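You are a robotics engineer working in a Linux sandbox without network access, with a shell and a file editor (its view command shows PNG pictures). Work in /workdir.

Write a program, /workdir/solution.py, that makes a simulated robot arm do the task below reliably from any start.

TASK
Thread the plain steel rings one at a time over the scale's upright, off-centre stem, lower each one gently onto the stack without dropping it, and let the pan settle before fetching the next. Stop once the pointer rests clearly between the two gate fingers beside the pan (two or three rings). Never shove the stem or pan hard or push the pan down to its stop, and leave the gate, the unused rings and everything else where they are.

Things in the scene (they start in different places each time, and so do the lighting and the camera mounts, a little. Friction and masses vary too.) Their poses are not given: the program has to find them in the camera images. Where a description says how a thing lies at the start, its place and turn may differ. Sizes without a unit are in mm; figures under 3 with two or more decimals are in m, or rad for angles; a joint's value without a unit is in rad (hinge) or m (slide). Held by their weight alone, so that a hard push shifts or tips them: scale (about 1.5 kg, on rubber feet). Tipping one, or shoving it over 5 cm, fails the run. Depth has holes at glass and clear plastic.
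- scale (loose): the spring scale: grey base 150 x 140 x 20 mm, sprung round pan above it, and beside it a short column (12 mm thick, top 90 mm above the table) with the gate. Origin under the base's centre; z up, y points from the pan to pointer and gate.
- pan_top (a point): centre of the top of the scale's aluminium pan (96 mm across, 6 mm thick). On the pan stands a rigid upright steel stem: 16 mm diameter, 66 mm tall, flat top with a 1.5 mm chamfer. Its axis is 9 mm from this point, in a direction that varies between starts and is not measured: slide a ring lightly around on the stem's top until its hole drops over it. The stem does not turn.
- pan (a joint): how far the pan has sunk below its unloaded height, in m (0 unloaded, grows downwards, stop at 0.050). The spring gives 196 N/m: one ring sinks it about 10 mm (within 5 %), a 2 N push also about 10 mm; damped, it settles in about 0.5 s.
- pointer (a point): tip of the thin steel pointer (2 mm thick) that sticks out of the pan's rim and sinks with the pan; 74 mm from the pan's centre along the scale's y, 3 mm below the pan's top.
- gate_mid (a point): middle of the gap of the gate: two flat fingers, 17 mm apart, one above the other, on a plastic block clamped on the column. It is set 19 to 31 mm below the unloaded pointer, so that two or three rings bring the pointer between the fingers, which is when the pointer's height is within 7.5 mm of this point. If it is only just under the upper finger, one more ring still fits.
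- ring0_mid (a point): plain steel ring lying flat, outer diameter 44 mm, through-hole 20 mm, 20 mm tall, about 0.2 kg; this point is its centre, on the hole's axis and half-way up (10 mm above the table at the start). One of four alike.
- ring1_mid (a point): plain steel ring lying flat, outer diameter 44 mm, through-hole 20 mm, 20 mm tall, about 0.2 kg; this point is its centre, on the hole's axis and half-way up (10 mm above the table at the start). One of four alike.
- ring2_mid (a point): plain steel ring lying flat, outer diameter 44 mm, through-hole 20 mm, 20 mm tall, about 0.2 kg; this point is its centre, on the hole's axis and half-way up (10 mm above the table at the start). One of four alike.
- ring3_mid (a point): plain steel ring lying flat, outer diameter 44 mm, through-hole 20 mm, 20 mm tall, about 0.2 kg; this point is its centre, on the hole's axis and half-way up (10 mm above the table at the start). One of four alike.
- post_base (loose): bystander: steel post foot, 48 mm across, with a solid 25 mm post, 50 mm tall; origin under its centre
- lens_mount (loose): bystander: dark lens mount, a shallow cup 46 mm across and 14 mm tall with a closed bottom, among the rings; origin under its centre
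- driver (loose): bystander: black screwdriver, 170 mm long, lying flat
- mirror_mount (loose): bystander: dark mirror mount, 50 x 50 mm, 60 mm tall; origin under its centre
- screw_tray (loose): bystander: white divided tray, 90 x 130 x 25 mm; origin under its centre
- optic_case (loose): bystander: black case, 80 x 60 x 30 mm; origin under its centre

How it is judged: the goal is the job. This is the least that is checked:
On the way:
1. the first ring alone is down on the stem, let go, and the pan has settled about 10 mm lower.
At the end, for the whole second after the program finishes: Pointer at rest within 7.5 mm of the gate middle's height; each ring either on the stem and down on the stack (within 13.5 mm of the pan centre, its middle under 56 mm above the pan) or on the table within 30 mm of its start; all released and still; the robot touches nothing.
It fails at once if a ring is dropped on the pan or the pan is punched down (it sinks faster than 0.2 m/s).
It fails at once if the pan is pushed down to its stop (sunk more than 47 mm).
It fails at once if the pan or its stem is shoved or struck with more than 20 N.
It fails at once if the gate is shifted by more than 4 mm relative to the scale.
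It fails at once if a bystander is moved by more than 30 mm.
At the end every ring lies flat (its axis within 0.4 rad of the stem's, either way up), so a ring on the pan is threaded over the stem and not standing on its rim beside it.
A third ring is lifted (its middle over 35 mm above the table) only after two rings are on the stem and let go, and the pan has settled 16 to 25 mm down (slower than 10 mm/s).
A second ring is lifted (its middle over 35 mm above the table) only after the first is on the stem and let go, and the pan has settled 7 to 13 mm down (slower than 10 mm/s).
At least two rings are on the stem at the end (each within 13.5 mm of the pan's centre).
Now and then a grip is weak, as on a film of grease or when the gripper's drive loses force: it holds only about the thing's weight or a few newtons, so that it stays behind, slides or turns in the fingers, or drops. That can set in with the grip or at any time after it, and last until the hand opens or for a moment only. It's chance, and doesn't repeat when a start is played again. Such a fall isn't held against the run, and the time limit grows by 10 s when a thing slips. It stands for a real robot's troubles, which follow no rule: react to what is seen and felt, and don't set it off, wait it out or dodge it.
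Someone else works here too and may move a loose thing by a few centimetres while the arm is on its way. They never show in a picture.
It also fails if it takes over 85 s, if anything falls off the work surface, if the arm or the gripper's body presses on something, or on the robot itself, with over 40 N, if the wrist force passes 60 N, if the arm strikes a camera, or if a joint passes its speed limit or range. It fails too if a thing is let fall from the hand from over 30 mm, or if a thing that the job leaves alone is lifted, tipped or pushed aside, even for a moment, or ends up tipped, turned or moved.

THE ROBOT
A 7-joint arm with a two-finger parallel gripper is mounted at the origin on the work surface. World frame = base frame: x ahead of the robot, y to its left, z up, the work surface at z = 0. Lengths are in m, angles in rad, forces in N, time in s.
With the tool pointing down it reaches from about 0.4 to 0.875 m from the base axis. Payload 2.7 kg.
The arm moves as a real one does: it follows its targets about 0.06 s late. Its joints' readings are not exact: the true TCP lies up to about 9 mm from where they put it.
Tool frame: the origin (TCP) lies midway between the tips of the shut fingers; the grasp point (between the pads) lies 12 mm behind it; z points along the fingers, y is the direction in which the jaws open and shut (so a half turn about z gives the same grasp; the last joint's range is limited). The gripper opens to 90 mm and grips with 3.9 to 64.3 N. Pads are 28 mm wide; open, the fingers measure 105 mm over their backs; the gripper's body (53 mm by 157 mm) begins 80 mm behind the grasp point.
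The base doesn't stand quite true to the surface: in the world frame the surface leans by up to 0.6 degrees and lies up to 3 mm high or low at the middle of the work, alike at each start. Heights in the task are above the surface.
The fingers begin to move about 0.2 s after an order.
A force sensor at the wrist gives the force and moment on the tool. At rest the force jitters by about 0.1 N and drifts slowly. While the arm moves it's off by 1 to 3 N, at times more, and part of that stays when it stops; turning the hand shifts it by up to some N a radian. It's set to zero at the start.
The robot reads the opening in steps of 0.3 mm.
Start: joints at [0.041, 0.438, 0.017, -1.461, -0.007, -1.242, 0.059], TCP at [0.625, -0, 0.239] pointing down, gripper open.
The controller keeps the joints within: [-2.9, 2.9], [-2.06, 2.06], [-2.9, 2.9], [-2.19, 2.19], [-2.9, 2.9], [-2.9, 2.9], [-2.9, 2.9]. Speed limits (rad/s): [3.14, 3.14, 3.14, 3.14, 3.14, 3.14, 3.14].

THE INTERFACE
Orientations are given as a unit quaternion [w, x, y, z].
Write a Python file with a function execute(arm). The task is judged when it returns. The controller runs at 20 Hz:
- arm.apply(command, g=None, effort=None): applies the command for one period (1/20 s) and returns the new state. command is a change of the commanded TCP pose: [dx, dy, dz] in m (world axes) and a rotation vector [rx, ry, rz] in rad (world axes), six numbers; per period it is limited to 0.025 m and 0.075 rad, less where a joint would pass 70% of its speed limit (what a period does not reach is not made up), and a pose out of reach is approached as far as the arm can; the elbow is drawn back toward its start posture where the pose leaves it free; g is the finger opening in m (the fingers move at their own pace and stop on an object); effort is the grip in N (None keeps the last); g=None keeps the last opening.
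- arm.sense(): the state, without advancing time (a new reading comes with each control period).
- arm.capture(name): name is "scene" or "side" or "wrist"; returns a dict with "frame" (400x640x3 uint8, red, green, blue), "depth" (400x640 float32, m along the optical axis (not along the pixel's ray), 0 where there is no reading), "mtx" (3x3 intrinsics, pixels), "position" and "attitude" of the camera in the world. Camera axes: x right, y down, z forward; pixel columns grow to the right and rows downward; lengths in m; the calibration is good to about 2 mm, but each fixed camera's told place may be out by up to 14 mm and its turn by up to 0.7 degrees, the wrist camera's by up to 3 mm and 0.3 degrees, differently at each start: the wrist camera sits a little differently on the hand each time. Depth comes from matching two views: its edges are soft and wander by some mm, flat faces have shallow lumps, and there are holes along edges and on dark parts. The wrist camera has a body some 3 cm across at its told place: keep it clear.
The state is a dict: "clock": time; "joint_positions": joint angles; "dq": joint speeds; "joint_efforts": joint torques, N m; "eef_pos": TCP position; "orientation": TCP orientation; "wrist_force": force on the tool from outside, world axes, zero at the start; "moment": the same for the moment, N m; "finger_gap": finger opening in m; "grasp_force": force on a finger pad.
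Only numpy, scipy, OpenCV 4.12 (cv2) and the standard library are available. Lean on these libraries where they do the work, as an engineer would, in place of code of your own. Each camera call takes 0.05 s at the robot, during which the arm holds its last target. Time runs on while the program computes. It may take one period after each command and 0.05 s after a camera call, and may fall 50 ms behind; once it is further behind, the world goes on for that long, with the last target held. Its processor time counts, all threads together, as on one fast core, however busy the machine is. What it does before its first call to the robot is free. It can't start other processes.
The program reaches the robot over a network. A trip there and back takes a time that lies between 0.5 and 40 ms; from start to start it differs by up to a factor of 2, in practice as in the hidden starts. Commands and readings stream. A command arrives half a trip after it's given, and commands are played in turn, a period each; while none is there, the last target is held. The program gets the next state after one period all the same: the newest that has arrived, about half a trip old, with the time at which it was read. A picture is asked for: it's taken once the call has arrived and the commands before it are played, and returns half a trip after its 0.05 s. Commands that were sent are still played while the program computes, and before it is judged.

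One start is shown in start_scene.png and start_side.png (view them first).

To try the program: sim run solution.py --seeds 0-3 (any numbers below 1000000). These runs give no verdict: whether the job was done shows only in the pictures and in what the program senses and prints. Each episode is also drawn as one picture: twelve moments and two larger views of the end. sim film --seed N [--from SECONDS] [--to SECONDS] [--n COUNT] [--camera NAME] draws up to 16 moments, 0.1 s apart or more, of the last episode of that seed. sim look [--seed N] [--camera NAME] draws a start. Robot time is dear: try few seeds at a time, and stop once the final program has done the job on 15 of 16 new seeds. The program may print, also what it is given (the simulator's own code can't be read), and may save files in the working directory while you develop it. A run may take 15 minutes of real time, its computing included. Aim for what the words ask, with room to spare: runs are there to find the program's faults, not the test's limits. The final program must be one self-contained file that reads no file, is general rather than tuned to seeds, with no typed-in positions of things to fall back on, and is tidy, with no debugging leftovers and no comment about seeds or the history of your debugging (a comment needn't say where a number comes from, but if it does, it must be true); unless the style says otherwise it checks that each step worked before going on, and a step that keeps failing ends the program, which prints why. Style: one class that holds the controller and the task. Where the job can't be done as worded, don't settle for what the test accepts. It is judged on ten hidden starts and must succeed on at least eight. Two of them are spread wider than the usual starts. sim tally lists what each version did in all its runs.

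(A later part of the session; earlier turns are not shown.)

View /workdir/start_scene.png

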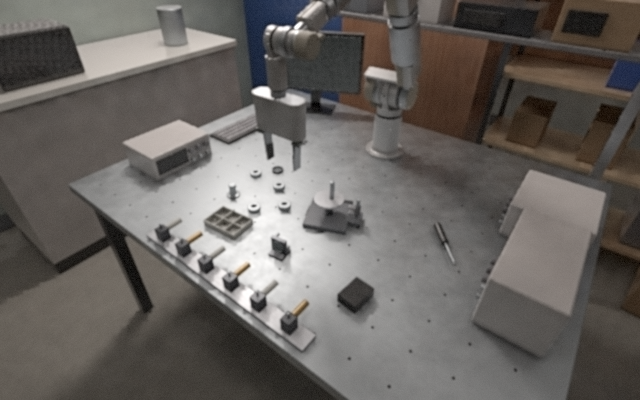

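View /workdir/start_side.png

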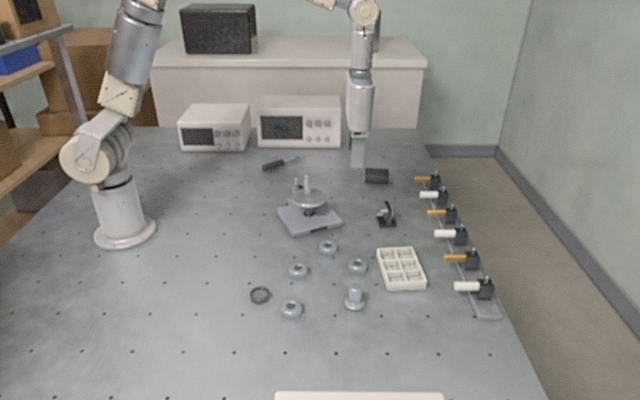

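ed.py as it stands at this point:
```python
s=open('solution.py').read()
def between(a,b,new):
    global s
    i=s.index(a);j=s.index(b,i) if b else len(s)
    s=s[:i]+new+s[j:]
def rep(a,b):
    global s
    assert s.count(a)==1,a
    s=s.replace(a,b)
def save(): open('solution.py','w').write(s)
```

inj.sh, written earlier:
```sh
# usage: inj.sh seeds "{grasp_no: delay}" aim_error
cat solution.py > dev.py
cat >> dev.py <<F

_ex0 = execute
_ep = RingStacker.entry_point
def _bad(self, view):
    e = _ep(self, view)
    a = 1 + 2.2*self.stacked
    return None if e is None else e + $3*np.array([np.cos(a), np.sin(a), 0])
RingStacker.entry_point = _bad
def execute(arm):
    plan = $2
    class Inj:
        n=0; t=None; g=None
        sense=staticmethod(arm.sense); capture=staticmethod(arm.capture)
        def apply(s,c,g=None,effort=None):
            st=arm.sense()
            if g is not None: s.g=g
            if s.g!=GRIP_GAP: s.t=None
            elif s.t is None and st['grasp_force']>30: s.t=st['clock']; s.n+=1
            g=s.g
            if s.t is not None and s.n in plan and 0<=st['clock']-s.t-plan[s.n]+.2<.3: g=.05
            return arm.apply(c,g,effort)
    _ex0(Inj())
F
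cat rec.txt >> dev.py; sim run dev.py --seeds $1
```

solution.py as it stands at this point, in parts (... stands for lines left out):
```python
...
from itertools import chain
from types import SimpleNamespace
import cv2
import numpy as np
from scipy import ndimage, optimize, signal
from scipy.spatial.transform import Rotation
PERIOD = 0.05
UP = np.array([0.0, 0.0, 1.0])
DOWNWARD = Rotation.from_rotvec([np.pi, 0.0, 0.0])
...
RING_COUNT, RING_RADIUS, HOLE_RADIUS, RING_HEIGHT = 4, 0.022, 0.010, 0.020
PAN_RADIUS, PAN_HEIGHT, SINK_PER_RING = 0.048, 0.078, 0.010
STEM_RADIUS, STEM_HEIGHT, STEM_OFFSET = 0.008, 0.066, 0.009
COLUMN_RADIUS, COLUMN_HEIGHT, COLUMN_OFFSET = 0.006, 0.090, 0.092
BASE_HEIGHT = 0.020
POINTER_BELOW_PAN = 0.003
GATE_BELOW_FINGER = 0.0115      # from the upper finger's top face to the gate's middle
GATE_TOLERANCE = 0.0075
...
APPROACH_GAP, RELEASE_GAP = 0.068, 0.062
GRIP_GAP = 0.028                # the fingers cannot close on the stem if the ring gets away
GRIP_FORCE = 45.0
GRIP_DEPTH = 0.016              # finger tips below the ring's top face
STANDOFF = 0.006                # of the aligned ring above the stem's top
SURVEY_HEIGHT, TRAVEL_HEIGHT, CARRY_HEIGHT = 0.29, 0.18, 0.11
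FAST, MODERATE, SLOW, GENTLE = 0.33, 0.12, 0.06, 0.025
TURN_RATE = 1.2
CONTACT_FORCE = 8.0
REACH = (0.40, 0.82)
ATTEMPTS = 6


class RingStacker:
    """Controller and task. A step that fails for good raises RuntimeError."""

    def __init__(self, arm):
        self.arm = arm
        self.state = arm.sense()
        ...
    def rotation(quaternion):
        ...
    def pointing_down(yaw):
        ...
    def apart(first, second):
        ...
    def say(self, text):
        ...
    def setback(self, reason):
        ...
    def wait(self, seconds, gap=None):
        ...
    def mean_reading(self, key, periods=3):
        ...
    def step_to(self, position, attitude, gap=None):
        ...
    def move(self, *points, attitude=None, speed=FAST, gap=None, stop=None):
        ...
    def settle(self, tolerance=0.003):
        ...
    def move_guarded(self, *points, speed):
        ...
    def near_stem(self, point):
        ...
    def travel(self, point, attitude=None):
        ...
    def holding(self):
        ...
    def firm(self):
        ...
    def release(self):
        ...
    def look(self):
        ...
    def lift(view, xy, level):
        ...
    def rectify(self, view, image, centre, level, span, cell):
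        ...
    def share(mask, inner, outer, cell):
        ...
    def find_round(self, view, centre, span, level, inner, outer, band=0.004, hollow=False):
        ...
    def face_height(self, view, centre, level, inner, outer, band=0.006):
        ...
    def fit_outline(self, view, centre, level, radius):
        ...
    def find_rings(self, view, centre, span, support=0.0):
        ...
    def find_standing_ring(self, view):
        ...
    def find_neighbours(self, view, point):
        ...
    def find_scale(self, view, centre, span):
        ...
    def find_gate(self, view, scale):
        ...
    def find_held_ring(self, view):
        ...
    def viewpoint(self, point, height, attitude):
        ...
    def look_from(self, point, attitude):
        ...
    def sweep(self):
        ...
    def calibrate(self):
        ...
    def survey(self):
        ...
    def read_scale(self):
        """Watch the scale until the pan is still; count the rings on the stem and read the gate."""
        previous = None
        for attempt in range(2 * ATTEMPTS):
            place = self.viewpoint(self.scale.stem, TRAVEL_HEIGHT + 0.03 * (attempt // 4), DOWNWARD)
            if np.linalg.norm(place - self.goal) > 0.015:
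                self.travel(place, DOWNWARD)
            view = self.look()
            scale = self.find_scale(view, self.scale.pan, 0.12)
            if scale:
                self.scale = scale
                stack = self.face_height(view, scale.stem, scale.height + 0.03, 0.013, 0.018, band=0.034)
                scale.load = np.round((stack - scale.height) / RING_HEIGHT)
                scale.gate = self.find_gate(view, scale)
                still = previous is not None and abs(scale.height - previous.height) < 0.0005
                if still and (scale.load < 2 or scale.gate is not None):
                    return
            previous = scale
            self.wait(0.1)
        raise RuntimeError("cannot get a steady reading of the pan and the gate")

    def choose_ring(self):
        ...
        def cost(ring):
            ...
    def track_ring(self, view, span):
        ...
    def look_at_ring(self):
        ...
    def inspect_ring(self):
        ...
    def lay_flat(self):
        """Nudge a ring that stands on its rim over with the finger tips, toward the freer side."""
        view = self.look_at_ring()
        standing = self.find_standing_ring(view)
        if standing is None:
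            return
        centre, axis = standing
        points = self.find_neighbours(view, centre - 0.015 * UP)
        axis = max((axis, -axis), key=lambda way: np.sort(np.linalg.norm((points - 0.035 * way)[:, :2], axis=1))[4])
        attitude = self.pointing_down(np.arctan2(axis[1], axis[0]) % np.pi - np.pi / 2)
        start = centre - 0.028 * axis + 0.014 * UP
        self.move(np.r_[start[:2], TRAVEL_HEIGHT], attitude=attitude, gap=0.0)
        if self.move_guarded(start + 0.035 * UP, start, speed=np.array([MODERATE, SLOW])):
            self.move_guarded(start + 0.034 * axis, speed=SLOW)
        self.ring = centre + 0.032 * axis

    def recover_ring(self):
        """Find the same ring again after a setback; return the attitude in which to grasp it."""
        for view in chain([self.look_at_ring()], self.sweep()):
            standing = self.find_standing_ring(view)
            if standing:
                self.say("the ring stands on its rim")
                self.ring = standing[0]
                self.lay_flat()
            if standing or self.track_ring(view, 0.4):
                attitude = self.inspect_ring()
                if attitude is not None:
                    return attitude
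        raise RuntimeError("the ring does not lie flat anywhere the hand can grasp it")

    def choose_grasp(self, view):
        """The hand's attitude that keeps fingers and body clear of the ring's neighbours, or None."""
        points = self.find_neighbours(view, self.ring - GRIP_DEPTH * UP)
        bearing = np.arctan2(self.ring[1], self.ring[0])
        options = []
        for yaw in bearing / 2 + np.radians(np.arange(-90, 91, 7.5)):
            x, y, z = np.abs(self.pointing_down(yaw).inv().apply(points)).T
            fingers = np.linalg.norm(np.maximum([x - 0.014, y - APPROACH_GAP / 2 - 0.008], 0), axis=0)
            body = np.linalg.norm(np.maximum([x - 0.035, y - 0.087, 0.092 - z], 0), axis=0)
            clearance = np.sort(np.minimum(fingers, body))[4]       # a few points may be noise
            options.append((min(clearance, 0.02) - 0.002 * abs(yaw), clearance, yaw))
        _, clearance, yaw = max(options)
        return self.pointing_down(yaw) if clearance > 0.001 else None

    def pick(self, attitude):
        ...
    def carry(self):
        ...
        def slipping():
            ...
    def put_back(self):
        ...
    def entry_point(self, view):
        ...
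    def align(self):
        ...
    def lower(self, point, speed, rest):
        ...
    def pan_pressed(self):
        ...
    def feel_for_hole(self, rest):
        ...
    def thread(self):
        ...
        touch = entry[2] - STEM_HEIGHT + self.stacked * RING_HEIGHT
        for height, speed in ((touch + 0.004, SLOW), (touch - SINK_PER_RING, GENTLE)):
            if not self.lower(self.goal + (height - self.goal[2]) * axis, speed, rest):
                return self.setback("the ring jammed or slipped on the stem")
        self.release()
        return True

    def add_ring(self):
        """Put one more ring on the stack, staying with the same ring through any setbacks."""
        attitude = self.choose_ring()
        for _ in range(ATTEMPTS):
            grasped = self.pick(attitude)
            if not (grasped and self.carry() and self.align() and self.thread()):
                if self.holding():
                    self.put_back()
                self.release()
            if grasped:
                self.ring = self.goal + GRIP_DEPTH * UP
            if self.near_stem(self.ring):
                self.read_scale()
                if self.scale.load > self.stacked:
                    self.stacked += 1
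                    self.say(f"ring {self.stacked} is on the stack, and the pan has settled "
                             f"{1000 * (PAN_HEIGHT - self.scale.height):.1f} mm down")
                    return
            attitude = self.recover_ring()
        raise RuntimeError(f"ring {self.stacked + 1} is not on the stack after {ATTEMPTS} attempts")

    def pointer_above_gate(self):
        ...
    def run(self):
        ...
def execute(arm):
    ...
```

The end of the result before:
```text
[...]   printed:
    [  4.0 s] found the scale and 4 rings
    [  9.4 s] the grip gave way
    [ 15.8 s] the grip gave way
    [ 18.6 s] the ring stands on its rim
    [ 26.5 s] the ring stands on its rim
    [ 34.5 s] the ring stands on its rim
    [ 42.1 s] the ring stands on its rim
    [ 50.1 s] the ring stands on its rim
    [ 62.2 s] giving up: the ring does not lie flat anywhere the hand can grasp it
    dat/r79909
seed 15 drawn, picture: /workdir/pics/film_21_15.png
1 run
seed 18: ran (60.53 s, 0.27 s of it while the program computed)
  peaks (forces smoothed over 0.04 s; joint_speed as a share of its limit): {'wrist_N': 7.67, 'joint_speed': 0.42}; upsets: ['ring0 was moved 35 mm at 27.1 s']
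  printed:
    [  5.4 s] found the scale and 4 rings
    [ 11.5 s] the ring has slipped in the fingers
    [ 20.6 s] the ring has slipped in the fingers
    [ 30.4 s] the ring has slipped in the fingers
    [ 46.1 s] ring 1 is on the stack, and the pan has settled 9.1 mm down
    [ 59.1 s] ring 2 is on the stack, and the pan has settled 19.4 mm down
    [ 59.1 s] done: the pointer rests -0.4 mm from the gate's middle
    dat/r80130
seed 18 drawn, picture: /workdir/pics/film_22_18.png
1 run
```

```bash
cd /workdir; python3 pl.py 79909 17 36; sim film --seed 15 --from 21.5 --to 25 --n 12 --camera wrist
```

View /workdir/t2.png

```text
picture: /workdir/pics/part_0_15.png
```

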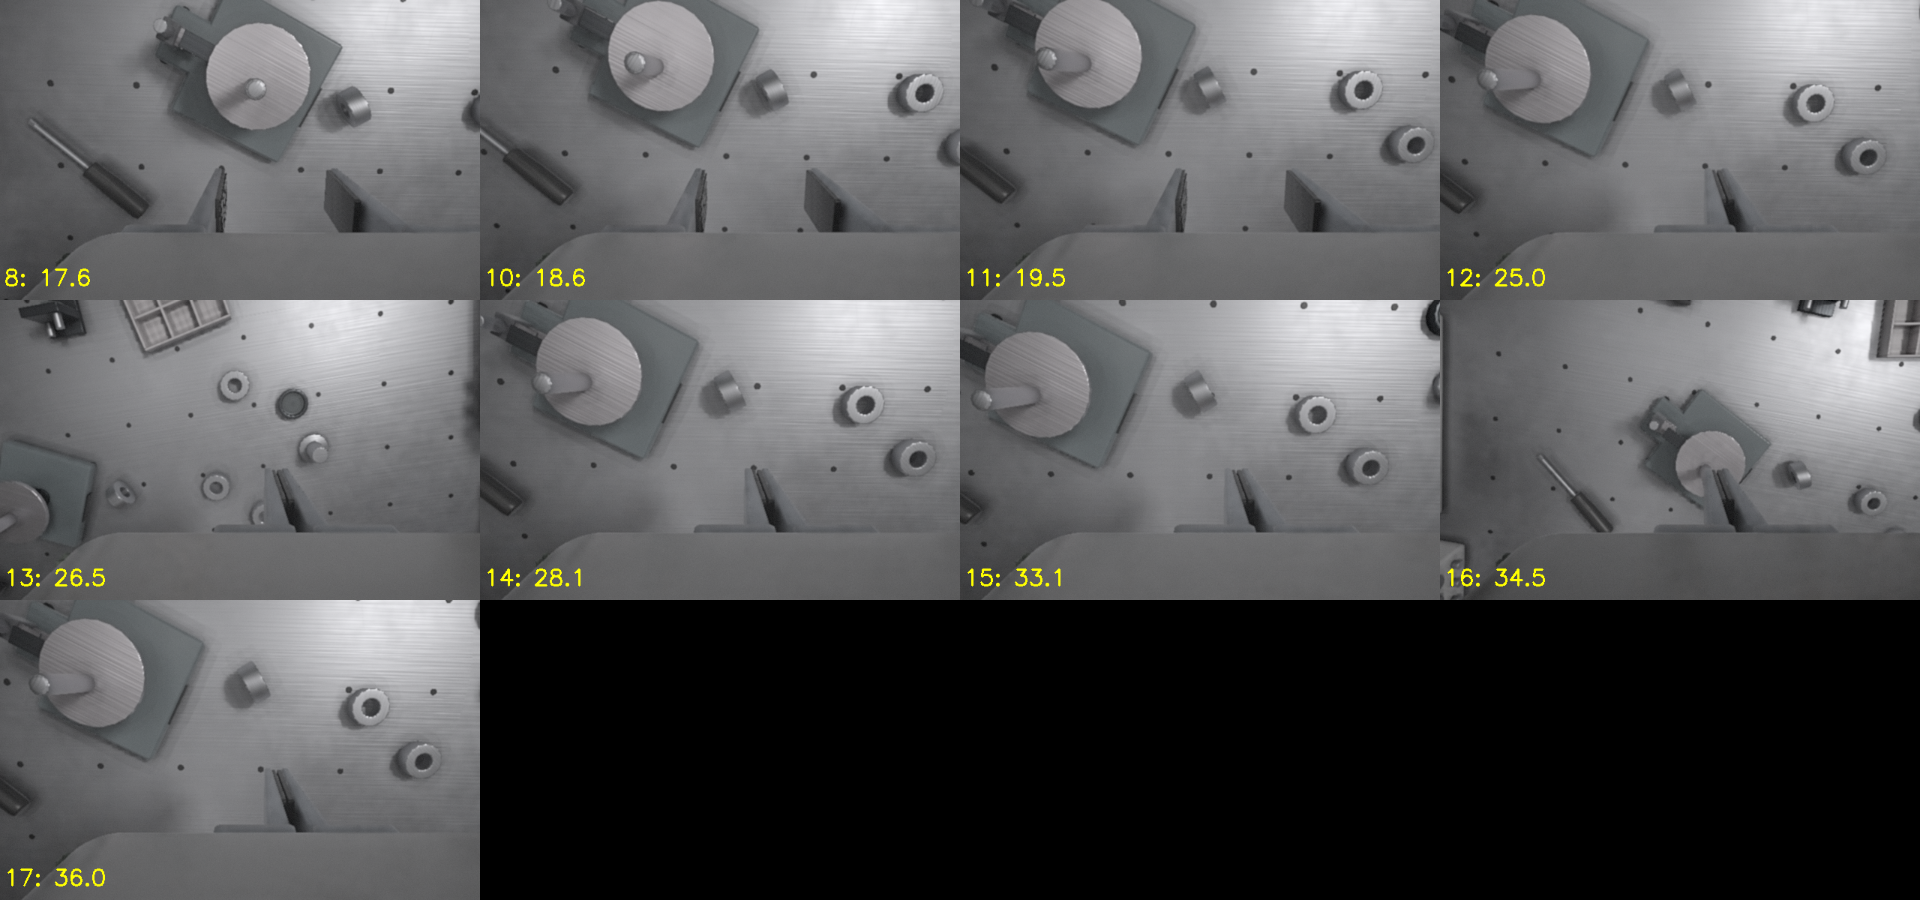

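View /workdir/pics/part_0_15.png

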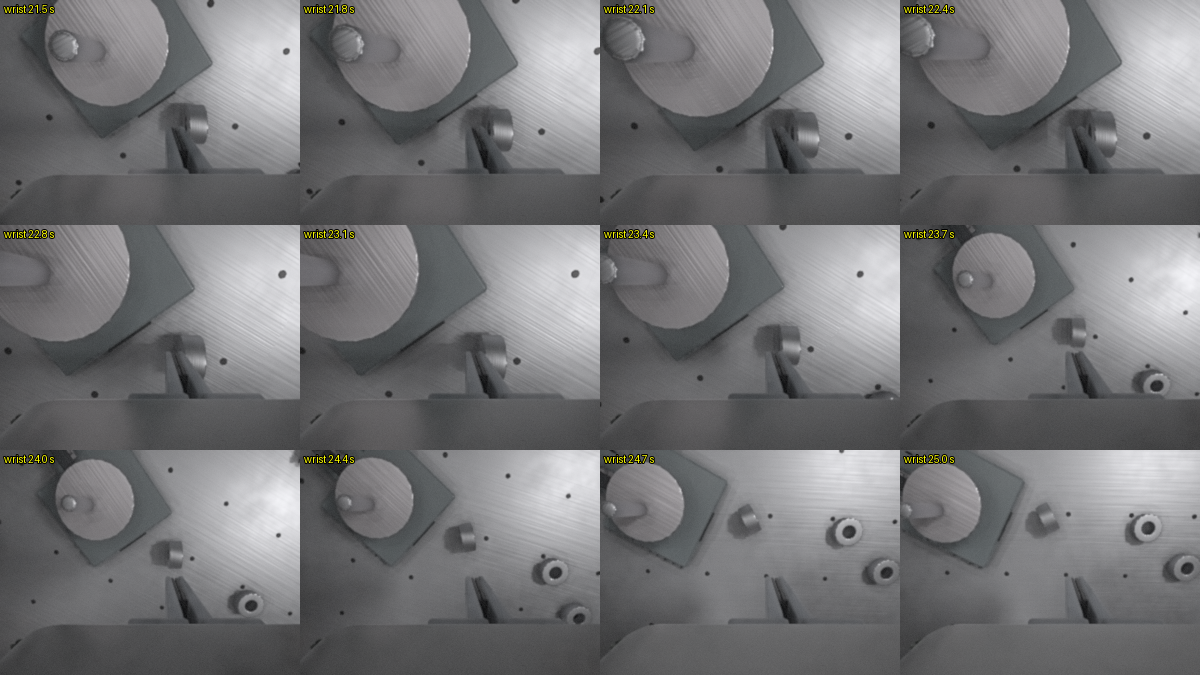

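```bash
cd /workdir; cat > e5.py <<'E'
from ed import *
between("        points = self.find_neighbours(view, centre - 0.015","    def recover_ring",'''        points = self.find_neighbours(view, centre - 0.015 * UP) - 0.015 * UP
        options = []
        for way in (axis, -axis):
            stroke = np.array([-0.034 * way + 0.010 * UP, 0.030 * way + 0.022 * UP])     # rises with the rim
            landing = np.sort(np.linalg.norm((points - 0.035 * way)[:, :2], axis=1))[STRAY_POINTS] - RING_RADIUS
            for turn in (0.0, np.pi / 2):
                yaw = (np.arctan2(way[1], way[0]) + turn) % np.pi - np.pi / 2
                room = min(self.clearance(points - end, yaw, 0.0) for end in stroke)
                if room > 0.002:
                    options.append((min(room, 0.02) + min(landing, 0.02), way, yaw, centre + stroke))
        if not options:
            raise RuntimeError("there is no room to lay the ring flat")
        _, way, yaw, (start, end) = max(options, key=lambda option: option[0])
        self.move(np.r_[start[:2], TRAVEL_HEIGHT], attitude=self.pointing_down(yaw), gap=0.0)
        if self.move_guarded(start + 0.03 * UP, start, speed=np.array([MODERATE, SLOW])):
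            self.move_guarded(end, speed=SLOW)
        self.move(np.r_[self.goal[:2], TRAVEL_HEIGHT])
        self.release()
        self.ring = centre + 0.035 * way

''')
between("    def choose_grasp","    def pick(",'''    def clearance(self, points, yaw, gap):
        """Least distance of fingers and gripper body from points given as offsets from the TCP."""
        x, y, _ = np.abs(self.pointing_down(yaw).inv().apply(points)).T
        fingers = np.linalg.norm(np.maximum([x - 0.014, y - gap / 2 - 0.008, -points[:, 2]], 0), axis=0)
        body = np.linalg.norm(np.maximum([x - 0.032, y - 0.084, 0.092 - points[:, 2]], 0), axis=0)
        return np.sort(np.minimum(fingers, body))[STRAY_POINTS]

    def choose_grasp(self, view):
        """The hand's attitude that keeps it clear of the ring's neighbours, or None."""
        points = self.find_neighbours(view, self.ring - GRIP_DEPTH * UP)
        yaws = np.arctan2(self.ring[1], self.ring[0]) / 2 + np.radians(np.arange(-90, 91, 7.5))
        room = np.array([self.clearance(points, yaw, APPROACH_GAP) for yaw in yaws])
        best = np.argmax(np.minimum(room, 0.02) * (1 - 0.1 * np.abs(yaws)))
        return self.pointing_down(yaws[best]) if room[best] > 0.001 else None

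''')
rep("ATTEMPTS = 6\n","ATTEMPTS = 6\nSTRAY_POINTS = 4                # depth points that may be noise when judging free room\n")
save()
E
python3 e5.py; rm dat/r*; sh inj.sh 15 "{1:0.9,2:0.9,3:0.85}" 0
```

```text
seed 15: ran (76.07 s, 0.28 s of it while the program computed)
  peaks (forces smoothed over 0.04 s; joint_speed as a share of its limit): {'wrist_N': 7.75, 'joint_speed': 0.39}
  printed:
    [  4.0 s] found the scale and 4 rings
    [  9.4 s] the grip gave way
    [ 10.8 s] the ring stands on its rim
    [ 22.2 s] the grip gave way
    [ 30.5 s] the grip gave way
    [ 49.7 s] ring 1 is on the stack, and the pan has settled 10.1 mm down
    [ 62.2 s] ring 2 is on the stack, and the pan has settled 20.4 mm down
    [ 74.6 s] ring 3 is on the stack, and the pan has settled 30.4 mm down
    [ 74.6 s] done: the pointer rests -2.4 mm from the gate's middle
    dat/r79909
seed 15 drawn, picture: /workdir/pics/film_23_15.png
1 run
```

```bash
cd /workdir; cat > e6.py <<'E'
from ed import *
between("                    self.stacked += 1","                    return\n            attitude","                    self.confirm_ring()\n")
rep('''    def add_ring(self)''','''    def confirm_ring(self):
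        """Count a new ring, provided that the stack's height and the pan's sinking both bear it out."""
        self.stacked += 1
        sink = PAN_HEIGHT - self.scale.height
        if self.scale.load != self.stacked or abs(sink - self.stacked * SINK_PER_RING) > 0.004:
            raise RuntimeError(f"ring {self.stacked} is not seated: the stack is {self.scale.load:.0f} rings "
                               f"high and the pan {1000 * sink:.1f} mm down")
        self.say(f"ring {self.stacked} is on the stack, and the pan has settled {1000 * sink:.1f} mm down")

    def add_ring(self)''')
rep("if still and (scale.load < 2 or scale.gate is not None):","if still and np.isfinite(stack) and (scale.load < 2 or scale.gate is not None):")
save()
E
python3 e6.py; rm dat/r*; awk 'length>120' solution.py; cat solution.py
```

```bash
cd /workdir; sim run solution.py --seeds 100-107
```

```text
"""Thread steel rings over a spring scale's stem until its pointer rests in the gate.

Everything is measured with the wrist camera. Heights are taken above the table plane
fitted in the same picture, and the held ring and the stem are measured in the same
picture too, so that the errors of the arm and of the camera mount cancel.
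"""
from itertools import chain
from types import SimpleNamespace

import cv2
import numpy as np
from scipy import ndimage, optimize, signal
from scipy.spatial.transform import Rotation

PERIOD = 0.05
UP = np.array([0.0, 0.0, 1.0])
DOWNWARD = Rotation.from_rotvec([np.pi, 0.0, 0.0])

# Shapes of the things, in m.
RING_COUNT, RING_RADIUS, HOLE_RADIUS, RING_HEIGHT = 4, 0.022, 0.010, 0.020
PAN_RADIUS, PAN_HEIGHT, SINK_PER_RING = 0.048, 0.078, 0.010
STEM_RADIUS, STEM_HEIGHT, STEM_OFFSET = 0.008, 0.066, 0.009
COLUMN_RADIUS, COLUMN_HEIGHT, COLUMN_OFFSET = 0.006, 0.090, 0.092
BASE_HEIGHT = 0.020
POINTER_BELOW_PAN = 0.003
GATE_BELOW_FINGER = 0.0115      # from the upper finger's top face to the gate's middle
GATE_TOLERANCE = 0.0075

# Handling, in m, s, rad and N.
APPROACH_GAP, RELEASE_GAP = 0.068, 0.062
GRIP_GAP = 0.028                # the fingers cannot close on the stem if the ring gets away
GRIP_FORCE = 45.0
GRIP_DEPTH = 0.016              # finger tips below the ring's top face
STANDOFF = 0.006                # of the aligned ring above the stem's top
SURVEY_HEIGHT, TRAVEL_HEIGHT, CARRY_HEIGHT = 0.29, 0.18, 0.11
FAST, MODERATE, SLOW, GENTLE = 0.33, 0.12, 0.06, 0.025
TURN_RATE = 1.2
CONTACT_FORCE = 8.0
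REACH = (0.40, 0.82)
ATTEMPTS = 6
STRAY_POINTS = 4                # depth points that may be noise when judging free room


class RingStacker:
    """Controller and task. A step that fails for good raises RuntimeError."""

    def __init__(self, arm):
        self.arm = arm
        self.state = arm.sense()
        self.goal = np.array(self.state["eef_pos"], float)      # commanded pose of the TCP
        self.attitude = self.rotation(self.state["orientation"])
        self.tcp_in_camera = None   # gives the TCP's position at the very instant of a picture
        self.spare = []             # top centres of the rings not touched so far
        self.ring = None            # where the ring being worked on was last known to be
        self.picked_at = None       # pose of the TCP at the latest grasp
        self.scale = None           # latest measurement of the scale
        self.stacked = 0

    # ------------------------------------------------------------------ motion

    @staticmethod
    def rotation(quaternion):
        return Rotation.from_quat(np.roll(quaternion, -1))

    @staticmethod
    def pointing_down(yaw):
        return Rotation.from_rotvec(yaw * UP) * DOWNWARD

    @staticmethod
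    def apart(first, second):
        """Horizontal distance between two points."""
        return np.linalg.norm(first[:2] - second[:2])

    def say(self, text):
        print(f"[{self.state['clock']:5.1f} s] {text}")

    def setback(self, reason):
        self.say(reason)
        return False

    def wait(self, seconds, gap=None):
        for _ in range(round(seconds / PERIOD)):
            self.state = self.arm.apply(np.zeros(6), gap, GRIP_FORCE)

    def mean_reading(self, key, periods=3):
        readings = []
        for _ in range(periods):
            self.wait(PERIOD)
            readings.append(self.state[key])
        return np.mean(readings, axis=0)

    def step_to(self, position, attitude, gap=None):
        turn = (attitude * self.attitude.inv()).as_rotvec()
        self.state = self.arm.apply(np.r_[position - self.goal, turn], gap, GRIP_FORCE)
        self.goal, self.attitude = position, attitude

    def move(self, *points, attitude=None, speed=FAST, gap=None, stop=None):
        """Go smoothly through the points, turning on the longest horizontal leg.

        Returns False if stop() came true on the way.
        """
        start = self.attitude
        turn = np.zeros(3) if attitude is None else (attitude * start.inv()).as_rotvec()
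        knots = np.array([self.goal, *points])
        legs = np.diff(knots, axis=0)
        durations = np.maximum(np.linalg.norm(legs, axis=1) / speed, 1e-3)
        turning = np.argmax(np.linalg.norm(legs[:, :2], axis=1))
        durations[turning] = max(durations[turning], np.linalg.norm(turn) / TURN_RATE)
        knots = np.c_[knots, np.arange(len(knots)) > turning]
        times = np.r_[0.0, np.cumsum(durations)]
        window = signal.windows.hann(13 if np.max(speed) > 0.15 else 6)[1:-1]
        ticks = PERIOD * np.arange(2 - len(window), np.ceil(times[-1] / PERIOD) + len(window))
        path = np.transpose([np.convolve(np.interp(ticks, times, axis), window / window.sum(), "valid")
                             for axis in knots.T])
        for sample in path:
            self.step_to(sample[:3], Rotation.from_rotvec(sample[3] * turn) * start, gap)
            if stop is not None and stop():
                return False
        return True

    def settle(self, tolerance=0.003):
        """Let the arm catch up; if it has stopped short of the goal, carry on from where it is."""
        self.wait(0.1)
        for _ in range(12):
            error = self.goal - self.state["eef_pos"]
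            if np.linalg.norm(error[:2]) < tolerance and abs(error[2]) < 0.003:
                return
            self.wait(PERIOD)
        if np.linalg.norm(error) > 0.005:
            self.goal = self.mean_reading("eef_pos")
            self.attitude = self.rotation(self.state["orientation"])

    def move_guarded(self, *points, speed):
        """Move, but back off upward and return False if the hand meets something."""
        rest = self.mean_reading("wrist_force", 2)
        free = self.move(*points, speed=speed,
                         stop=lambda: np.linalg.norm(self.state["wrist_force"] - rest) > CONTACT_FORCE)
        if not free:
            self.step_to(self.goal + 0.008 * UP, self.attitude)
        return free

    def near_stem(self, point):
        return self.scale is not None and self.apart(point, self.scale.stem) < 0.13

    def travel(self, point, attitude=None):
        """Move the empty hand, first rising clear of whatever it is among."""
        above = np.r_[self.goal[:2], max(self.goal[2], TRAVEL_HEIGHT)]
        if self.near_stem(above) and self.goal[2] < TRAVEL_HEIGHT - 0.005:
            self.move(above)
        self.move(above, point, attitude=attitude)
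        self.settle()

    def holding(self):
        return abs(self.state["finger_gap"] - 2 * RING_RADIUS) < 0.005

    def firm(self):
        return self.holding() and self.state["grasp_force"] > 0.6 * GRIP_FORCE

    def release(self):
        for _ in range(30):
            self.wait(PERIOD, RELEASE_GAP)
            if self.state["finger_gap"] > RELEASE_GAP - 0.004:
                return
        raise RuntimeError("the hand does not open")

    # ------------------------------------------------------------------ vision

    def look(self):
        """Take a wrist picture, with each pixel's world point and height above the table."""
        shot = self.arm.capture("wrist")
        self.state = self.arm.sense()
        lens, origin = np.asarray(shot["mtx"]), np.asarray(shot["position"])
        axes = self.rotation(shot["attitude"]).as_matrix()
        depth = np.where(shot["depth"] > 0, shot["depth"], np.nan).astype(np.float32)
        rows, columns = np.indices(depth.shape, dtype=np.float32)
        points = cv2.transform(cv2.merge([columns * depth, rows * depth, depth]),
                               np.c_[axes @ np.linalg.inv(lens), origin])
        sample = points[::6, ::6].reshape(-1, 3)
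        sample = sample[np.abs(sample[:, 2]) < 0.03]
        if len(sample) < 100:
            raise RuntimeError("the wrist camera does not see the table")
        design = np.c_[sample[:, :2], np.ones(len(sample))]
        table = np.array([0.0, 0.0, np.percentile(sample[:, 2], 35)])
        for band in (0.008, 0.004, 0.002):
            near = np.abs(design @ table - sample[:, 2]) < band
            table = np.linalg.lstsq(design[near], sample[near, 2], rcond=None)[0]
        height = cv2.transform(points, np.array([[-table[0], -table[1], 1.0, -table[2]]]))
        return SimpleNamespace(points=points, height=height, table=table, origin=origin, axes=axes,
                               projection=lens @ axes.T)

    @staticmethod
    def lift(view, xy, level):
        """The world point at xy that lies level above the table."""
        return np.r_[xy[:2], view.table @ np.r_[xy[:2], 1.0] + level]

    def rectify(self, view, image, centre, level, span, cell):
        """Resample an image onto a square grid in the plane that lies level above the table."""
        half = round(span / cell)
        corner = np.asarray(centre[:2]) - half * cell
        basis = np.c_[cell * np.array([1, 0, view.table[0]]), cell * np.array([0, 1, view.table[1]]),
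                      self.lift(view, corner, level) - view.origin]
        grid = cv2.warpPerspective(image, view.projection @ basis, (2 * half + 1,) * 2,
                                   flags=cv2.INTER_NEAREST | cv2.WARP_INVERSE_MAP, borderValue=np.nan)
        return grid, corner

    @staticmethod
    def share(mask, inner, outer, cell):
        """For each cell, the share of the annulus around it that the mask covers."""
        offsets = cell * np.arange(-round(outer / cell), round(outer / cell) + 1)
        radius = np.hypot(*np.meshgrid(offsets, offsets))
        kernel = ((radius >= inner) & (radius <= outer)).astype(np.float32)
        return cv2.filter2D(mask.astype(np.float32), -1, kernel / kernel.sum(),
                            borderType=cv2.BORDER_CONSTANT)

    def find_round(self, view, centre, span, level, inner, outer, band=0.004, hollow=False):
        """Centres of free-standing round faces, flat between two radii at a level; best first."""
        cell = 0.002 if outer > 0.01 else 0.001
        grid, corner = self.rectify(view, view.height, centre, level, span + outer + 0.01, cell)
        on, below = np.abs(grid - level) < band, grid < level - band
        score = np.minimum(self.share(on, inner, outer - 0.002, cell),
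                           self.share(below, outer + 0.004, outer + 0.008, cell))
        if hollow:
            score[self.share(grid > level - band, 0.0, inner / 2, cell) > 0.5] = 0.0
        labels, _ = ndimage.label(score > 0.62)
        peaks = []
        for label, box in enumerate(ndimage.find_objects(labels), 1):
            weight = (score[box] - 0.62) * (labels[box] == label)
            row, column = ndimage.center_of_mass(weight)
            xy = corner + cell * np.array([box[1].start + column, box[0].start + row])
            peaks.append((weight.max(), self.lift(view, xy, level)))
        return [point for _, point in sorted(peaks, key=lambda peak: -peak[0])]

    def face_height(self, view, centre, level, inner, outer, band=0.006):
        """Height of the face seen between two radii around a centre near a level, or NaN."""
        grid, _ = self.rectify(view, view.height, centre, level, outer, 0.001)
        radius = 0.001 * np.hypot(*(np.indices(grid.shape) - len(grid) // 2))
        heights = grid[(radius >= inner) & (radius <= outer) & (np.abs(grid - level) < band)]
        return float(np.median(heights)) if len(heights) > 15 else np.nan

    def fit_outline(self, view, centre, level, radius):
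        """Refine a round face's centre by fitting a circle to the contour just below it."""
        cell, drop = 0.00025, 0.003
        grid, corner = self.rectify(view, view.height, centre, level - drop, radius + 0.008, cell)
        face = (np.abs(grid - level) < drop).astype(np.uint8)
        face = cv2.morphologyEx(face, cv2.MORPH_CLOSE, np.ones((7, 7), np.uint8))
        hidden = cv2.dilate((grid > level + 2 * drop).astype(np.uint8), np.ones((25, 25), np.uint8))
        border = cv2.morphologyEx(face, cv2.MORPH_GRADIENT, np.ones((3, 3), np.uint8)) > hidden
        edge = corner + cell * np.argwhere(border)[:, ::-1]
        edge = edge[np.abs(np.linalg.norm(edge - centre[:2], axis=1) - radius) < 0.005]
        if len(edge) < 50:
            return self.lift(view, centre, level)
        fit = optimize.least_squares(lambda c: np.linalg.norm(edge - c[:2], axis=1) - c[2],
                                     np.r_[centre[:2], radius], loss="soft_l1", f_scale=0.0005, x_scale=0.001)
        return self.lift(view, fit.x, level)

    def find_rings(self, view, centre, span, support=0.0):
        """Top centres of the rings that lie flat on a support of the given height."""
        rings = []
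        for ring in self.find_round(view, centre, span, support + RING_HEIGHT,
                                    HOLE_RADIUS + 0.002, RING_RADIUS, hollow=True):
            level = self.face_height(view, ring, support + RING_HEIGHT, 0.013, 0.019)
            distinct = all(self.apart(ring, other) > RING_RADIUS for other in rings)
            if distinct and abs(level - support - RING_HEIGHT) < 0.003:
                rings.append(self.fit_outline(view, ring, level, RING_RADIUS))
        return rings

    def find_standing_ring(self, view):
        """Centre and axis of the ring being worked on if it has landed on its rim, or None."""
        labels, _ = ndimage.label(view.height > 0.034)
        for label, box in enumerate(ndimage.find_objects(labels), 1):
            cap = labels[box] == label
            if cap.sum() < 100 or abs(np.percentile(view.height[box][cap], 95) - 2 * RING_RADIUS) > 0.003:
                continue
            corners = cv2.boxPoints(cv2.minAreaRect(1000 * view.points[box][cap][:, :2])) / 1000.0
            axis, chord = sorted(np.diff(corners[:3], axis=0), key=np.linalg.norm)
            centre = self.lift(view, corners.mean(axis=0), RING_RADIUS)
            if (abs(np.linalg.norm(axis) - RING_HEIGHT) < 0.007 and 0.030 < np.linalg.norm(chord) < 0.046
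                    and self.apart(centre, self.ring) < 0.3 and np.linalg.norm(centre) < REACH[1]):
                return centre, np.r_[axis / np.linalg.norm(axis), 0.0]
        return None

    def find_neighbours(self, view, point):
        """Everything around a ring that is higher than a point in it, as offsets from that point."""
        hand = cv2.dilate((view.points[..., 2] > self.goal[2] - 0.01).astype(np.uint8), np.ones((13, 13), np.uint8))
        points = view.points[(hand == 0) & (view.points[..., 2] > point[2] + 0.002)][::2] - point
        radius = np.linalg.norm(points[:, :2], axis=1)
        stem = self.scale.stem - np.outer(np.linspace(0.0, STEM_HEIGHT, 30), UP)
        return np.r_[points[(radius > RING_RADIUS + 0.008) & (radius < 0.12)], stem - point]

    def find_scale(self, view, centre, span):
        """The pan's centre and height, and the centre of the stem's top and its axis; or None."""
        for load in sorted(range(4), key=lambda count: abs(count - self.stacked)):
            guess = PAN_HEIGHT - load * SINK_PER_RING
< truncated lines 294-383 >
                self.scale = scale
                stack = self.face_height(view, scale.stem, scale.height + 0.03, 0.013, 0.018, band=0.034)
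                scale.load = np.round((stack - scale.height) / RING_HEIGHT)
                scale.gate = self.find_gate(view, scale)
                still = previous is not None and abs(scale.height - previous.height) < 0.0005
                if still and np.isfinite(stack) and (scale.load < 2 or scale.gate is not None):
                    return
            previous = scale
            self.wait(0.1)
        raise RuntimeError("cannot get a steady reading of the pan and the gate")

    def choose_ring(self):
        """Take the spare ring that is near the scale, comfortably within reach and free to grasp."""
        def cost(ring):
            radius, distance = np.linalg.norm(ring[:2]), self.apart(ring, self.scale.pan)
            return distance + 10 * max(0.0, 0.44 - radius, radius - 0.80, 0.14 - distance)

        self.spare.sort(key=cost)
        for _ in range(len(self.spare)):
            self.ring = self.spare.pop(0)
            attitude = self.inspect_ring()
            if attitude is not None:
                return attitude
            self.spare.append(self.ring)
        raise RuntimeError("no spare ring can be grasped")

    def track_ring(self, view, span):
        """Find the ring being worked on in a picture, telling it from the spare ones."""
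        rings = self.find_rings(view, self.ring, span)
        for index, known in enumerate(self.spare):
            rings.sort(key=lambda ring: self.apart(ring, known))
            if rings and self.apart(rings[0], known) < min(0.05, self.apart(rings[0], self.ring)):
                self.spare[index] = rings.pop(0)
        if not rings:       # it may have fallen onto the scale's base or pan
            for support in (BASE_HEIGHT, PAN_HEIGHT - (self.stacked + 1) * SINK_PER_RING):
                rings += [ring for ring in self.find_rings(view, self.scale.pan, 0.11, support)
                          if self.apart(ring, self.scale.stem) > RING_RADIUS]
        if rings:
            self.ring = min(rings, key=lambda ring: self.apart(ring, self.ring))
        return bool(rings)

    def look_at_ring(self):
        return self.look_from(self.viewpoint(self.ring, TRAVEL_HEIGHT, DOWNWARD), DOWNWARD)

    def inspect_ring(self):
        """Look down on the ring; return the attitude in which to grasp it, or None."""
        view = self.look_at_ring()
        return self.choose_grasp(view) if self.track_ring(view, 0.12) else None

    def lay_flat(self):
        """Nudge a ring that stands on its rim over with the finger tips, toward the freer side."""
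        view = self.look_at_ring()
        standing = self.find_standing_ring(view)
        if standing is None:
            return
        centre, axis = standing
        points = self.find_neighbours(view, centre - 0.015 * UP) - 0.015 * UP
        options = []
        for way in (axis, -axis):
            stroke = np.array([-0.034 * way + 0.010 * UP, 0.030 * way + 0.022 * UP])     # rises with the rim
            landing = np.sort(np.linalg.norm((points - 0.035 * way)[:, :2], axis=1))[STRAY_POINTS] - RING_RADIUS
            for turn in (0.0, np.pi / 2):
                yaw = (np.arctan2(way[1], way[0]) + turn) % np.pi - np.pi / 2
                room = min(self.clearance(points - end, yaw, 0.0) for end in stroke)
                if room > 0.002:
                    options.append((min(room, 0.02) + min(landing, 0.02), way, yaw, centre + stroke))
        if not options:
            raise RuntimeError("there is no room to lay the ring flat")
        _, way, yaw, (start, end) = max(options, key=lambda option: option[0])
        self.move(np.r_[start[:2], TRAVEL_HEIGHT], attitude=self.pointing_down(yaw), gap=0.0)
        if self.move_guarded(start + 0.03 * UP, start, speed=np.array([MODERATE, SLOW])):
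            self.move_guarded(end, speed=SLOW)
        self.move(np.r_[self.goal[:2], TRAVEL_HEIGHT])
        self.release()
        self.ring = centre + 0.035 * way

    def recover_ring(self):
        """Find the same ring again after a setback; return the attitude in which to grasp it."""
        for view in chain([self.look_at_ring()], self.sweep()):
            standing = self.find_standing_ring(view)
            if standing:
                self.say("the ring stands on its rim")
                self.ring = standing[0]
                self.lay_flat()
            if standing or self.track_ring(view, 0.4):
                attitude = self.inspect_ring()
                if attitude is not None:
                    return attitude
        raise RuntimeError("the ring does not lie flat anywhere the hand can grasp it")

    def clearance(self, points, yaw, gap):
        """Least distance of fingers and gripper body from points given as offsets from the TCP."""
        x, y, _ = np.abs(self.pointing_down(yaw).inv().apply(points)).T
        fingers = np.linalg.norm(np.maximum([x - 0.014, y - gap / 2 - 0.008, -points[:, 2]], 0), axis=0)
        body = np.linalg.norm(np.maximum([x - 0.032, y - 0.084, 0.092 - points[:, 2]], 0), axis=0)
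        return np.sort(np.minimum(fingers, body))[STRAY_POINTS]

    def choose_grasp(self, view):
        """The hand's attitude that keeps it clear of the ring's neighbours, or None."""
        points = self.find_neighbours(view, self.ring - GRIP_DEPTH * UP)
        yaws = np.arctan2(self.ring[1], self.ring[0]) / 2 + np.radians(np.arange(-90, 91, 7.5))
        room = np.array([self.clearance(points, yaw, APPROACH_GAP) for yaw in yaws])
        best = np.argmax(np.minimum(room, 0.02) * (1 - 0.1 * np.abs(yaws)))
        return self.pointing_down(yaws[best]) if room[best] > 0.001 else None

    def pick(self, attitude):
        """Grasp the ring, checking from just above it that it is still there."""
        above = np.r_[self.ring[:2], TRAVEL_HEIGHT]
        if self.near_stem(above):
            self.move(above, attitude=attitude, gap=APPROACH_GAP)
        self.move(above, self.ring + 0.02 * UP, attitude=attitude, gap=APPROACH_GAP)
        self.settle()
        view = self.look()
        rings = self.find_rings(view, self.ring, 0.02, self.ring[2] - self.lift(view, self.ring, RING_HEIGHT)[2])
        if not rings or self.apart(rings[0], self.ring) > 0.008:
            return self.setback("the ring is no longer where it was")
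        self.ring = rings[0]
        if not self.move_guarded(self.ring + 0.01 * UP, self.ring - GRIP_DEPTH * UP, speed=SLOW):
            return self.setback("the fingers met something on the way down to the ring")
        self.picked_at = self.goal, self.attitude
        for _ in range(20):
            self.wait(PERIOD, GRIP_GAP)
            if self.firm():
                return True
        return self.setback("the grip on the ring is not firm")

    def carry(self):
        """Bring the ring to just short of the stem and above its top, the camera facing it."""
        start, stem = self.goal, self.scale.stem
        bearing = np.arctan2(stem[1], stem[0])
        heading = np.arctan2(*(stem - start)[1::-1])
        attitude = self.pointing_down(np.clip(heading, bearing - 0.6, bearing + 0.6))
        end = self.viewpoint(stem, stem[2] + 0.03, attitude)

        def slipping():
            at_start = np.linalg.norm(self.goal - start) < 0.03
            return not (self.firm() if at_start else self.holding())

        if self.near_stem(start):
            outward = (start - self.scale.pan) * [1, 1, 0]
            overhang = max(0.0, (PAN_RADIUS + RING_RADIUS + 0.006) / np.linalg.norm(outward) - 1)
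            clear = start + 0.004 * UP + overhang * outward * (start[2] < self.scale.pan[2])
            end[2] = TRAVEL_HEIGHT
            arrived = (self.move(start + 0.004 * UP, clear, speed=SLOW, stop=slipping)
                       and self.move(np.r_[clear[:2], end[2]], stop=slipping)
                       and self.move(end, attitude=attitude, stop=slipping))
        else:
            back = (start - end) * [1, 1, 0]
            crest = end + back * min(1.0, 0.14 / np.linalg.norm(back))
            arrived = self.move(np.r_[start[:2], CARRY_HEIGHT], crest, end, attitude=attitude, stop=slipping)
        return arrived or self.setback("the grip gave way")

    def put_back(self):
        """Set the ring down where it was picked up."""
        place, attitude = self.picked_at
        if self.apart(self.goal, place) > 0.02:
            self.move(np.r_[self.goal[:2], TRAVEL_HEIGHT], speed=MODERATE)
            self.move(np.r_[place[:2], TRAVEL_HEIGHT], attitude=attitude, stop=lambda: not self.holding())
        if self.holding():
            self.move(np.r_[place[:2], min(self.goal[2], place[2] + 0.025)], speed=MODERATE)
            self.move_guarded(place + 0.002 * UP, speed=GENTLE)

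    def entry_point(self, view):
        """TCP position at which the ring's hole meets the stem's top; None if the ring has slipped."""
        ring = self.find_held_ring(view) if self.holding() else None
        if ring is None or ring.tilt > 0.1 or ring.offset[2] < 0.004:
            return None
        return self.scale.stem + RING_HEIGHT * UP - ring.offset

    def align(self):
        """Centre the ring's hole just above the stem."""
        for _ in range(3):
            self.settle()
            view = self.look()
            scale = self.find_scale(view, self.scale.pan, 0.08)
            if scale:
                break
            self.move(self.goal + self.attitude.apply([-0.02, 0.0, -0.03]), speed=MODERATE)     # a wider view
        else:
            return self.setback("the stem is out of sight")
        self.scale = scale
        entry = self.entry_point(view)
        if entry is None or not self.move(entry + 0.022 * scale.axis, entry + 0.014 * scale.axis,
                                          speed=MODERATE, stop=lambda: not self.holding()):
            return self.setback("the ring has slipped in the fingers")

        # The ring now hides the stem, but the pan's rim shows how the last move really went.
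        self.settle()
        view = self.look()
        shift = self.fit_outline(view, scale.pan, scale.height, PAN_RADIUS) - scale.pan
        scale.pan, scale.stem = scale.pan + shift, scale.stem + shift
        entry = self.entry_point(view)
        if entry is None:
            return self.setback("the ring has slipped in the fingers")
        self.move(entry + STANDOFF * scale.axis, speed=SLOW)
        self.settle(0.001)
        return True

    def lower(self, point, speed, rest):
        """Lower the ring along the stem to a point, giving way to sideways force."""
        steps = max(1, round(np.linalg.norm(point - self.goal) / (speed * PERIOD)))
        advance = (point - self.goal) / steps
        for _ in range(steps):
            force = self.state["wrist_force"] - rest
            if not self.holding() or np.linalg.norm(force) > CONTACT_FORCE:
                return False
            excess = (force - np.clip(force, -0.8, 0.8)) * [1, 1, 0]
            self.step_to(self.goal + advance + np.clip(0.0001 * excess, -0.0003, 0.0003), self.attitude)
        return True

    def pan_pressed(self):
        """Whether the pan stands lower than before, as it does if the ring rests on the stem's top."""
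        self.wait(0.1)
        height = self.face_height(self.look(), self.scale.pan, self.scale.height - 0.006, 0.034, 0.044, band=0.012)
        return not height > self.scale.height - 0.003

    def feel_for_hole(self, rest):
        """Slide the ring in a spiral on the stem's top until the pan comes back up."""
        centre = self.goal
        for index in range(1, 28):
            if not self.pan_pressed():
                return True
            angle = 3.0 * np.sqrt(index)
            point = centre + 0.00042 * angle * np.array([np.cos(angle), np.sin(angle), 0.0])
            if not self.lower(point, 0.012, rest):
                break
        return False

    def thread(self):
        """Thread the ring over the stem and lower it until the spring carries its weight."""
        axis = self.scale.axis
        entry = self.goal - STANDOFF * axis
        rest = self.mean_reading("wrist_force", 2)
        if not (self.lower(entry - 0.008 * axis, GENTLE, rest) and self.feel_for_hole(rest)):
            return self.setback("the ring did not go over the stem")
        touch = entry[2] - STEM_HEIGHT + self.stacked * RING_HEIGHT
        for height, speed in ((touch + 0.004, SLOW), (touch - SINK_PER_RING, GENTLE)):
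            if not self.lower(self.goal + (height - self.goal[2]) * axis, speed, rest):
                return self.setback("the ring jammed or slipped on the stem")
        self.release()
        return True

    def confirm_ring(self):
        """Count a new ring, provided that the stack's height and the pan's sinking both bear it out."""
        self.stacked += 1
        sink = PAN_HEIGHT - self.scale.height
        if self.scale.load != self.stacked or abs(sink - self.stacked * SINK_PER_RING) > 0.004:
            raise RuntimeError(f"ring {self.stacked} is not seated: the stack is {self.scale.load:.0f} rings "
                               f"high and the pan {1000 * sink:.1f} mm down")
        self.say(f"ring {self.stacked} is on the stack, and the pan has settled {1000 * sink:.1f} mm down")

    def add_ring(self):
        """Put one more ring on the stack, staying with the same ring through any setbacks."""
        attitude = self.choose_ring()
        for _ in range(ATTEMPTS):
            grasped = self.pick(attitude)
            if not (grasped and self.carry() and self.align() and self.thread()):
                if self.holding():
                    self.put_back()
                self.release()
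            if grasped:
                self.ring = self.goal + GRIP_DEPTH * UP
            if self.near_stem(self.ring):
                self.read_scale()
                if self.scale.load > self.stacked:
                    self.confirm_ring()
                    return
            attitude = self.recover_ring()
        raise RuntimeError(f"ring {self.stacked + 1} is not on the stack after {ATTEMPTS} attempts")

    def pointer_above_gate(self):
        return self.scale.height - POINTER_BELOW_PAN - self.scale.gate

    def run(self):
        self.calibrate()
        self.survey()
        self.add_ring()
        self.add_ring()
        if self.pointer_above_gate() > SINK_PER_RING / 2:       # a third brings it nearer the middle
            self.add_ring()
        offset = self.pointer_above_gate()
        if abs(offset) > GATE_TOLERANCE:
            raise RuntimeError(f"the pointer rests outside the gate, {1000 * offset:+.1f} mm from its middle")
        self.say(f"done: the pointer rests {1000 * offset:+.1f} mm from the gate's middle")


def execute(arm):
    cv2.setNumThreads(1)
    stacker = RingStacker(arm)
    try:
        stacker.run()
    except RuntimeError as reason:
        stacker.say(f"giving up: {reason}")
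```

```text
seed 100: ran (43.73 s, 0.17 s of it while the program computed)
  peaks (forces smoothed over 0.04 s; joint_speed as a share of its limit): {'wrist_N': 9.17, 'joint_speed': 0.38}
  printed:
    [  4.0 s] found the scale and 4 rings
    [ 16.9 s] ring 1 is on the stack, and the pan has settled 9.6 mm down
    [ 29.8 s] ring 2 is on the stack, and the pan has settled 19.3 mm down
    [ 42.4 s] ring 3 is on the stack, and the pan has settled 29.3 mm down
    [ 42.4 s] done: the pointer rests -3.9 mm from the gate's middle
seed 101: ran (27.27 s, 0.06 s of it while the program computed)
  peaks (forces smoothed over 0.04 s; joint_speed as a share of its limit): {'wrist_N': 10.24, 'joint_speed': 0.38}
  printed:
    [  2.0 s] found the scale and 4 rings
    [ 14.4 s] ring 1 is on the stack, and the pan has settled 10.1 mm down
    [ 26.0 s] ring 2 is on the stack, and the pan has settled 20.2 mm down
    [ 26.0 s] done: the pointer rests +0.6 mm from the gate's middle
seed 102: ran (30.73 s, 0.15 s of it while the program computed)
  peaks (forces smoothed over 0.04 s; joint_speed as a share of its limit): {'wrist_N': 9.05, 'joint_speed': 0.37}; upsets: ['ring0 was moved 26 mm at 4.7 s']
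  printed:
    [  4.0 s] found the scale and 4 rings
    [ 16.6 s] ring 1 is on the stack, and the pan has settled 9.5 mm down
    [ 29.4 s] ring 2 is on the stack, and the pan has settled 19.3 mm down
    [ 29.4 s] done: the pointer rests +3.3 mm from the gate's middle
seed 103: ran (27.21 s, 0.06 s of it while the program computed)
  peaks (forces smoothed over 0.04 s; joint_speed as a share of its limit): {'wrist_N': 5.25, 'joint_speed': 0.39}
  printed:
    [  2.0 s] found the scale and 4 rings
    [ 14.2 s] ring 1 is on the stack, and the pan has settled 9.7 mm down
    [ 25.9 s] ring 2 is on the stack, and the pan has settled 19.3 mm down
    [ 25.9 s] done: the pointer rests +3.4 mm from the gate's middle
seed 104: ran (29.93 s, 0.16 s of it while the program computed)
  peaks (forces smoothed over 0.04 s; joint_speed as a share of its limit): {'wrist_N': 8.16, 'joint_speed': 0.37}
  printed:
    [  4.0 s] found the scale and 4 rings
    [ 16.4 s] ring 1 is on the stack, and the pan has settled 9.5 mm down
    [ 28.6 s] ring 2 is on the stack, and the pan has settled 19.8 mm down
    [ 28.6 s] done: the pointer rests +4.1 mm from the gate's middle
seed 105: ran (47.13 s, 0.16 s of it while the program computed)
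  peaks (forces smoothed over 0.04 s; joint_speed as a share of its limit): {'wrist_N': 6.11, 'joint_speed': 0.38}; upsets: ['ring0 was moved 29 mm at 5.3 s']
  printed:
    [  4.0 s] found the scale and 4 rings
    [ 17.8 s] ring 1 is on the stack, and the pan has settled 10.1 mm down
    [ 31.4 s] ring 2 is on the stack, and the pan has settled 20.1 mm down
    [ 45.8 s] ring 3 is on the stack, and the pan has settled 30.1 mm down
    [ 45.8 s] done: the pointer rests -3.0 mm from the gate's middle
seed 106: ran (36.84 s, 0.16 s of it while the program computed)
  peaks (forces smoothed over 0.04 s; joint_speed as a share of its limit): {'wrist_N': 8.76, 'joint_speed': 0.38}
  printed:
    [  4.0 s] found the scale and 4 rings
    [ 16.9 s] ring 1 is on the stack, and the pan has settled 10.0 mm down
    [ 21.4 s] the grip gave way
    [ 35.5 s] ring 2 is on the stack, and the pan has settled 19.9 mm down
    [ 35.5 s] done: the pointer rests +3.2 mm from the gate's middle
seed 107: ran (42.93 s, 0.13 s of it while the program computed)
  peaks (forces smoothed over 0.04 s; joint_speed as a share of its limit): {'wrist_N': 11.46, 'joint_speed': 0.35}
  printed:
    [  4.0 s] found the scale and 4 rings
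    [ 16.5 s] ring 1 is on the stack, and the pan has settled 9.3 mm down
    [ 28.9 s] ring 2 is on the stack, and the pan has settled 19.1 mm down
    [ 41.6 s] ring 3 is on the stack, and the pan has settled 29.1 mm down
    [ 41.6 s] done: the pointer rests -4.6 mm from the gate's middle
seed 100 drawn, picture: /workdir/pics/film_31_100.png
seed 101 drawn, picture: /workdir/pics/film_31_101.png
seed 102 drawn, picture: /workdir/pics/film_31_102.png
seed 103 drawn, picture: /workdir/pics/film_31_103.png
seed 104 drawn, picture: /workdir/pics/film_31_104.png
seed 105 drawn, picture: /workdir/pics/film_31_105.png
seed 106 drawn, picture: /workdir/pics/film_31_106.png
seed 107 drawn, picture: /workdir/pics/film_31_107.png
8 run
```

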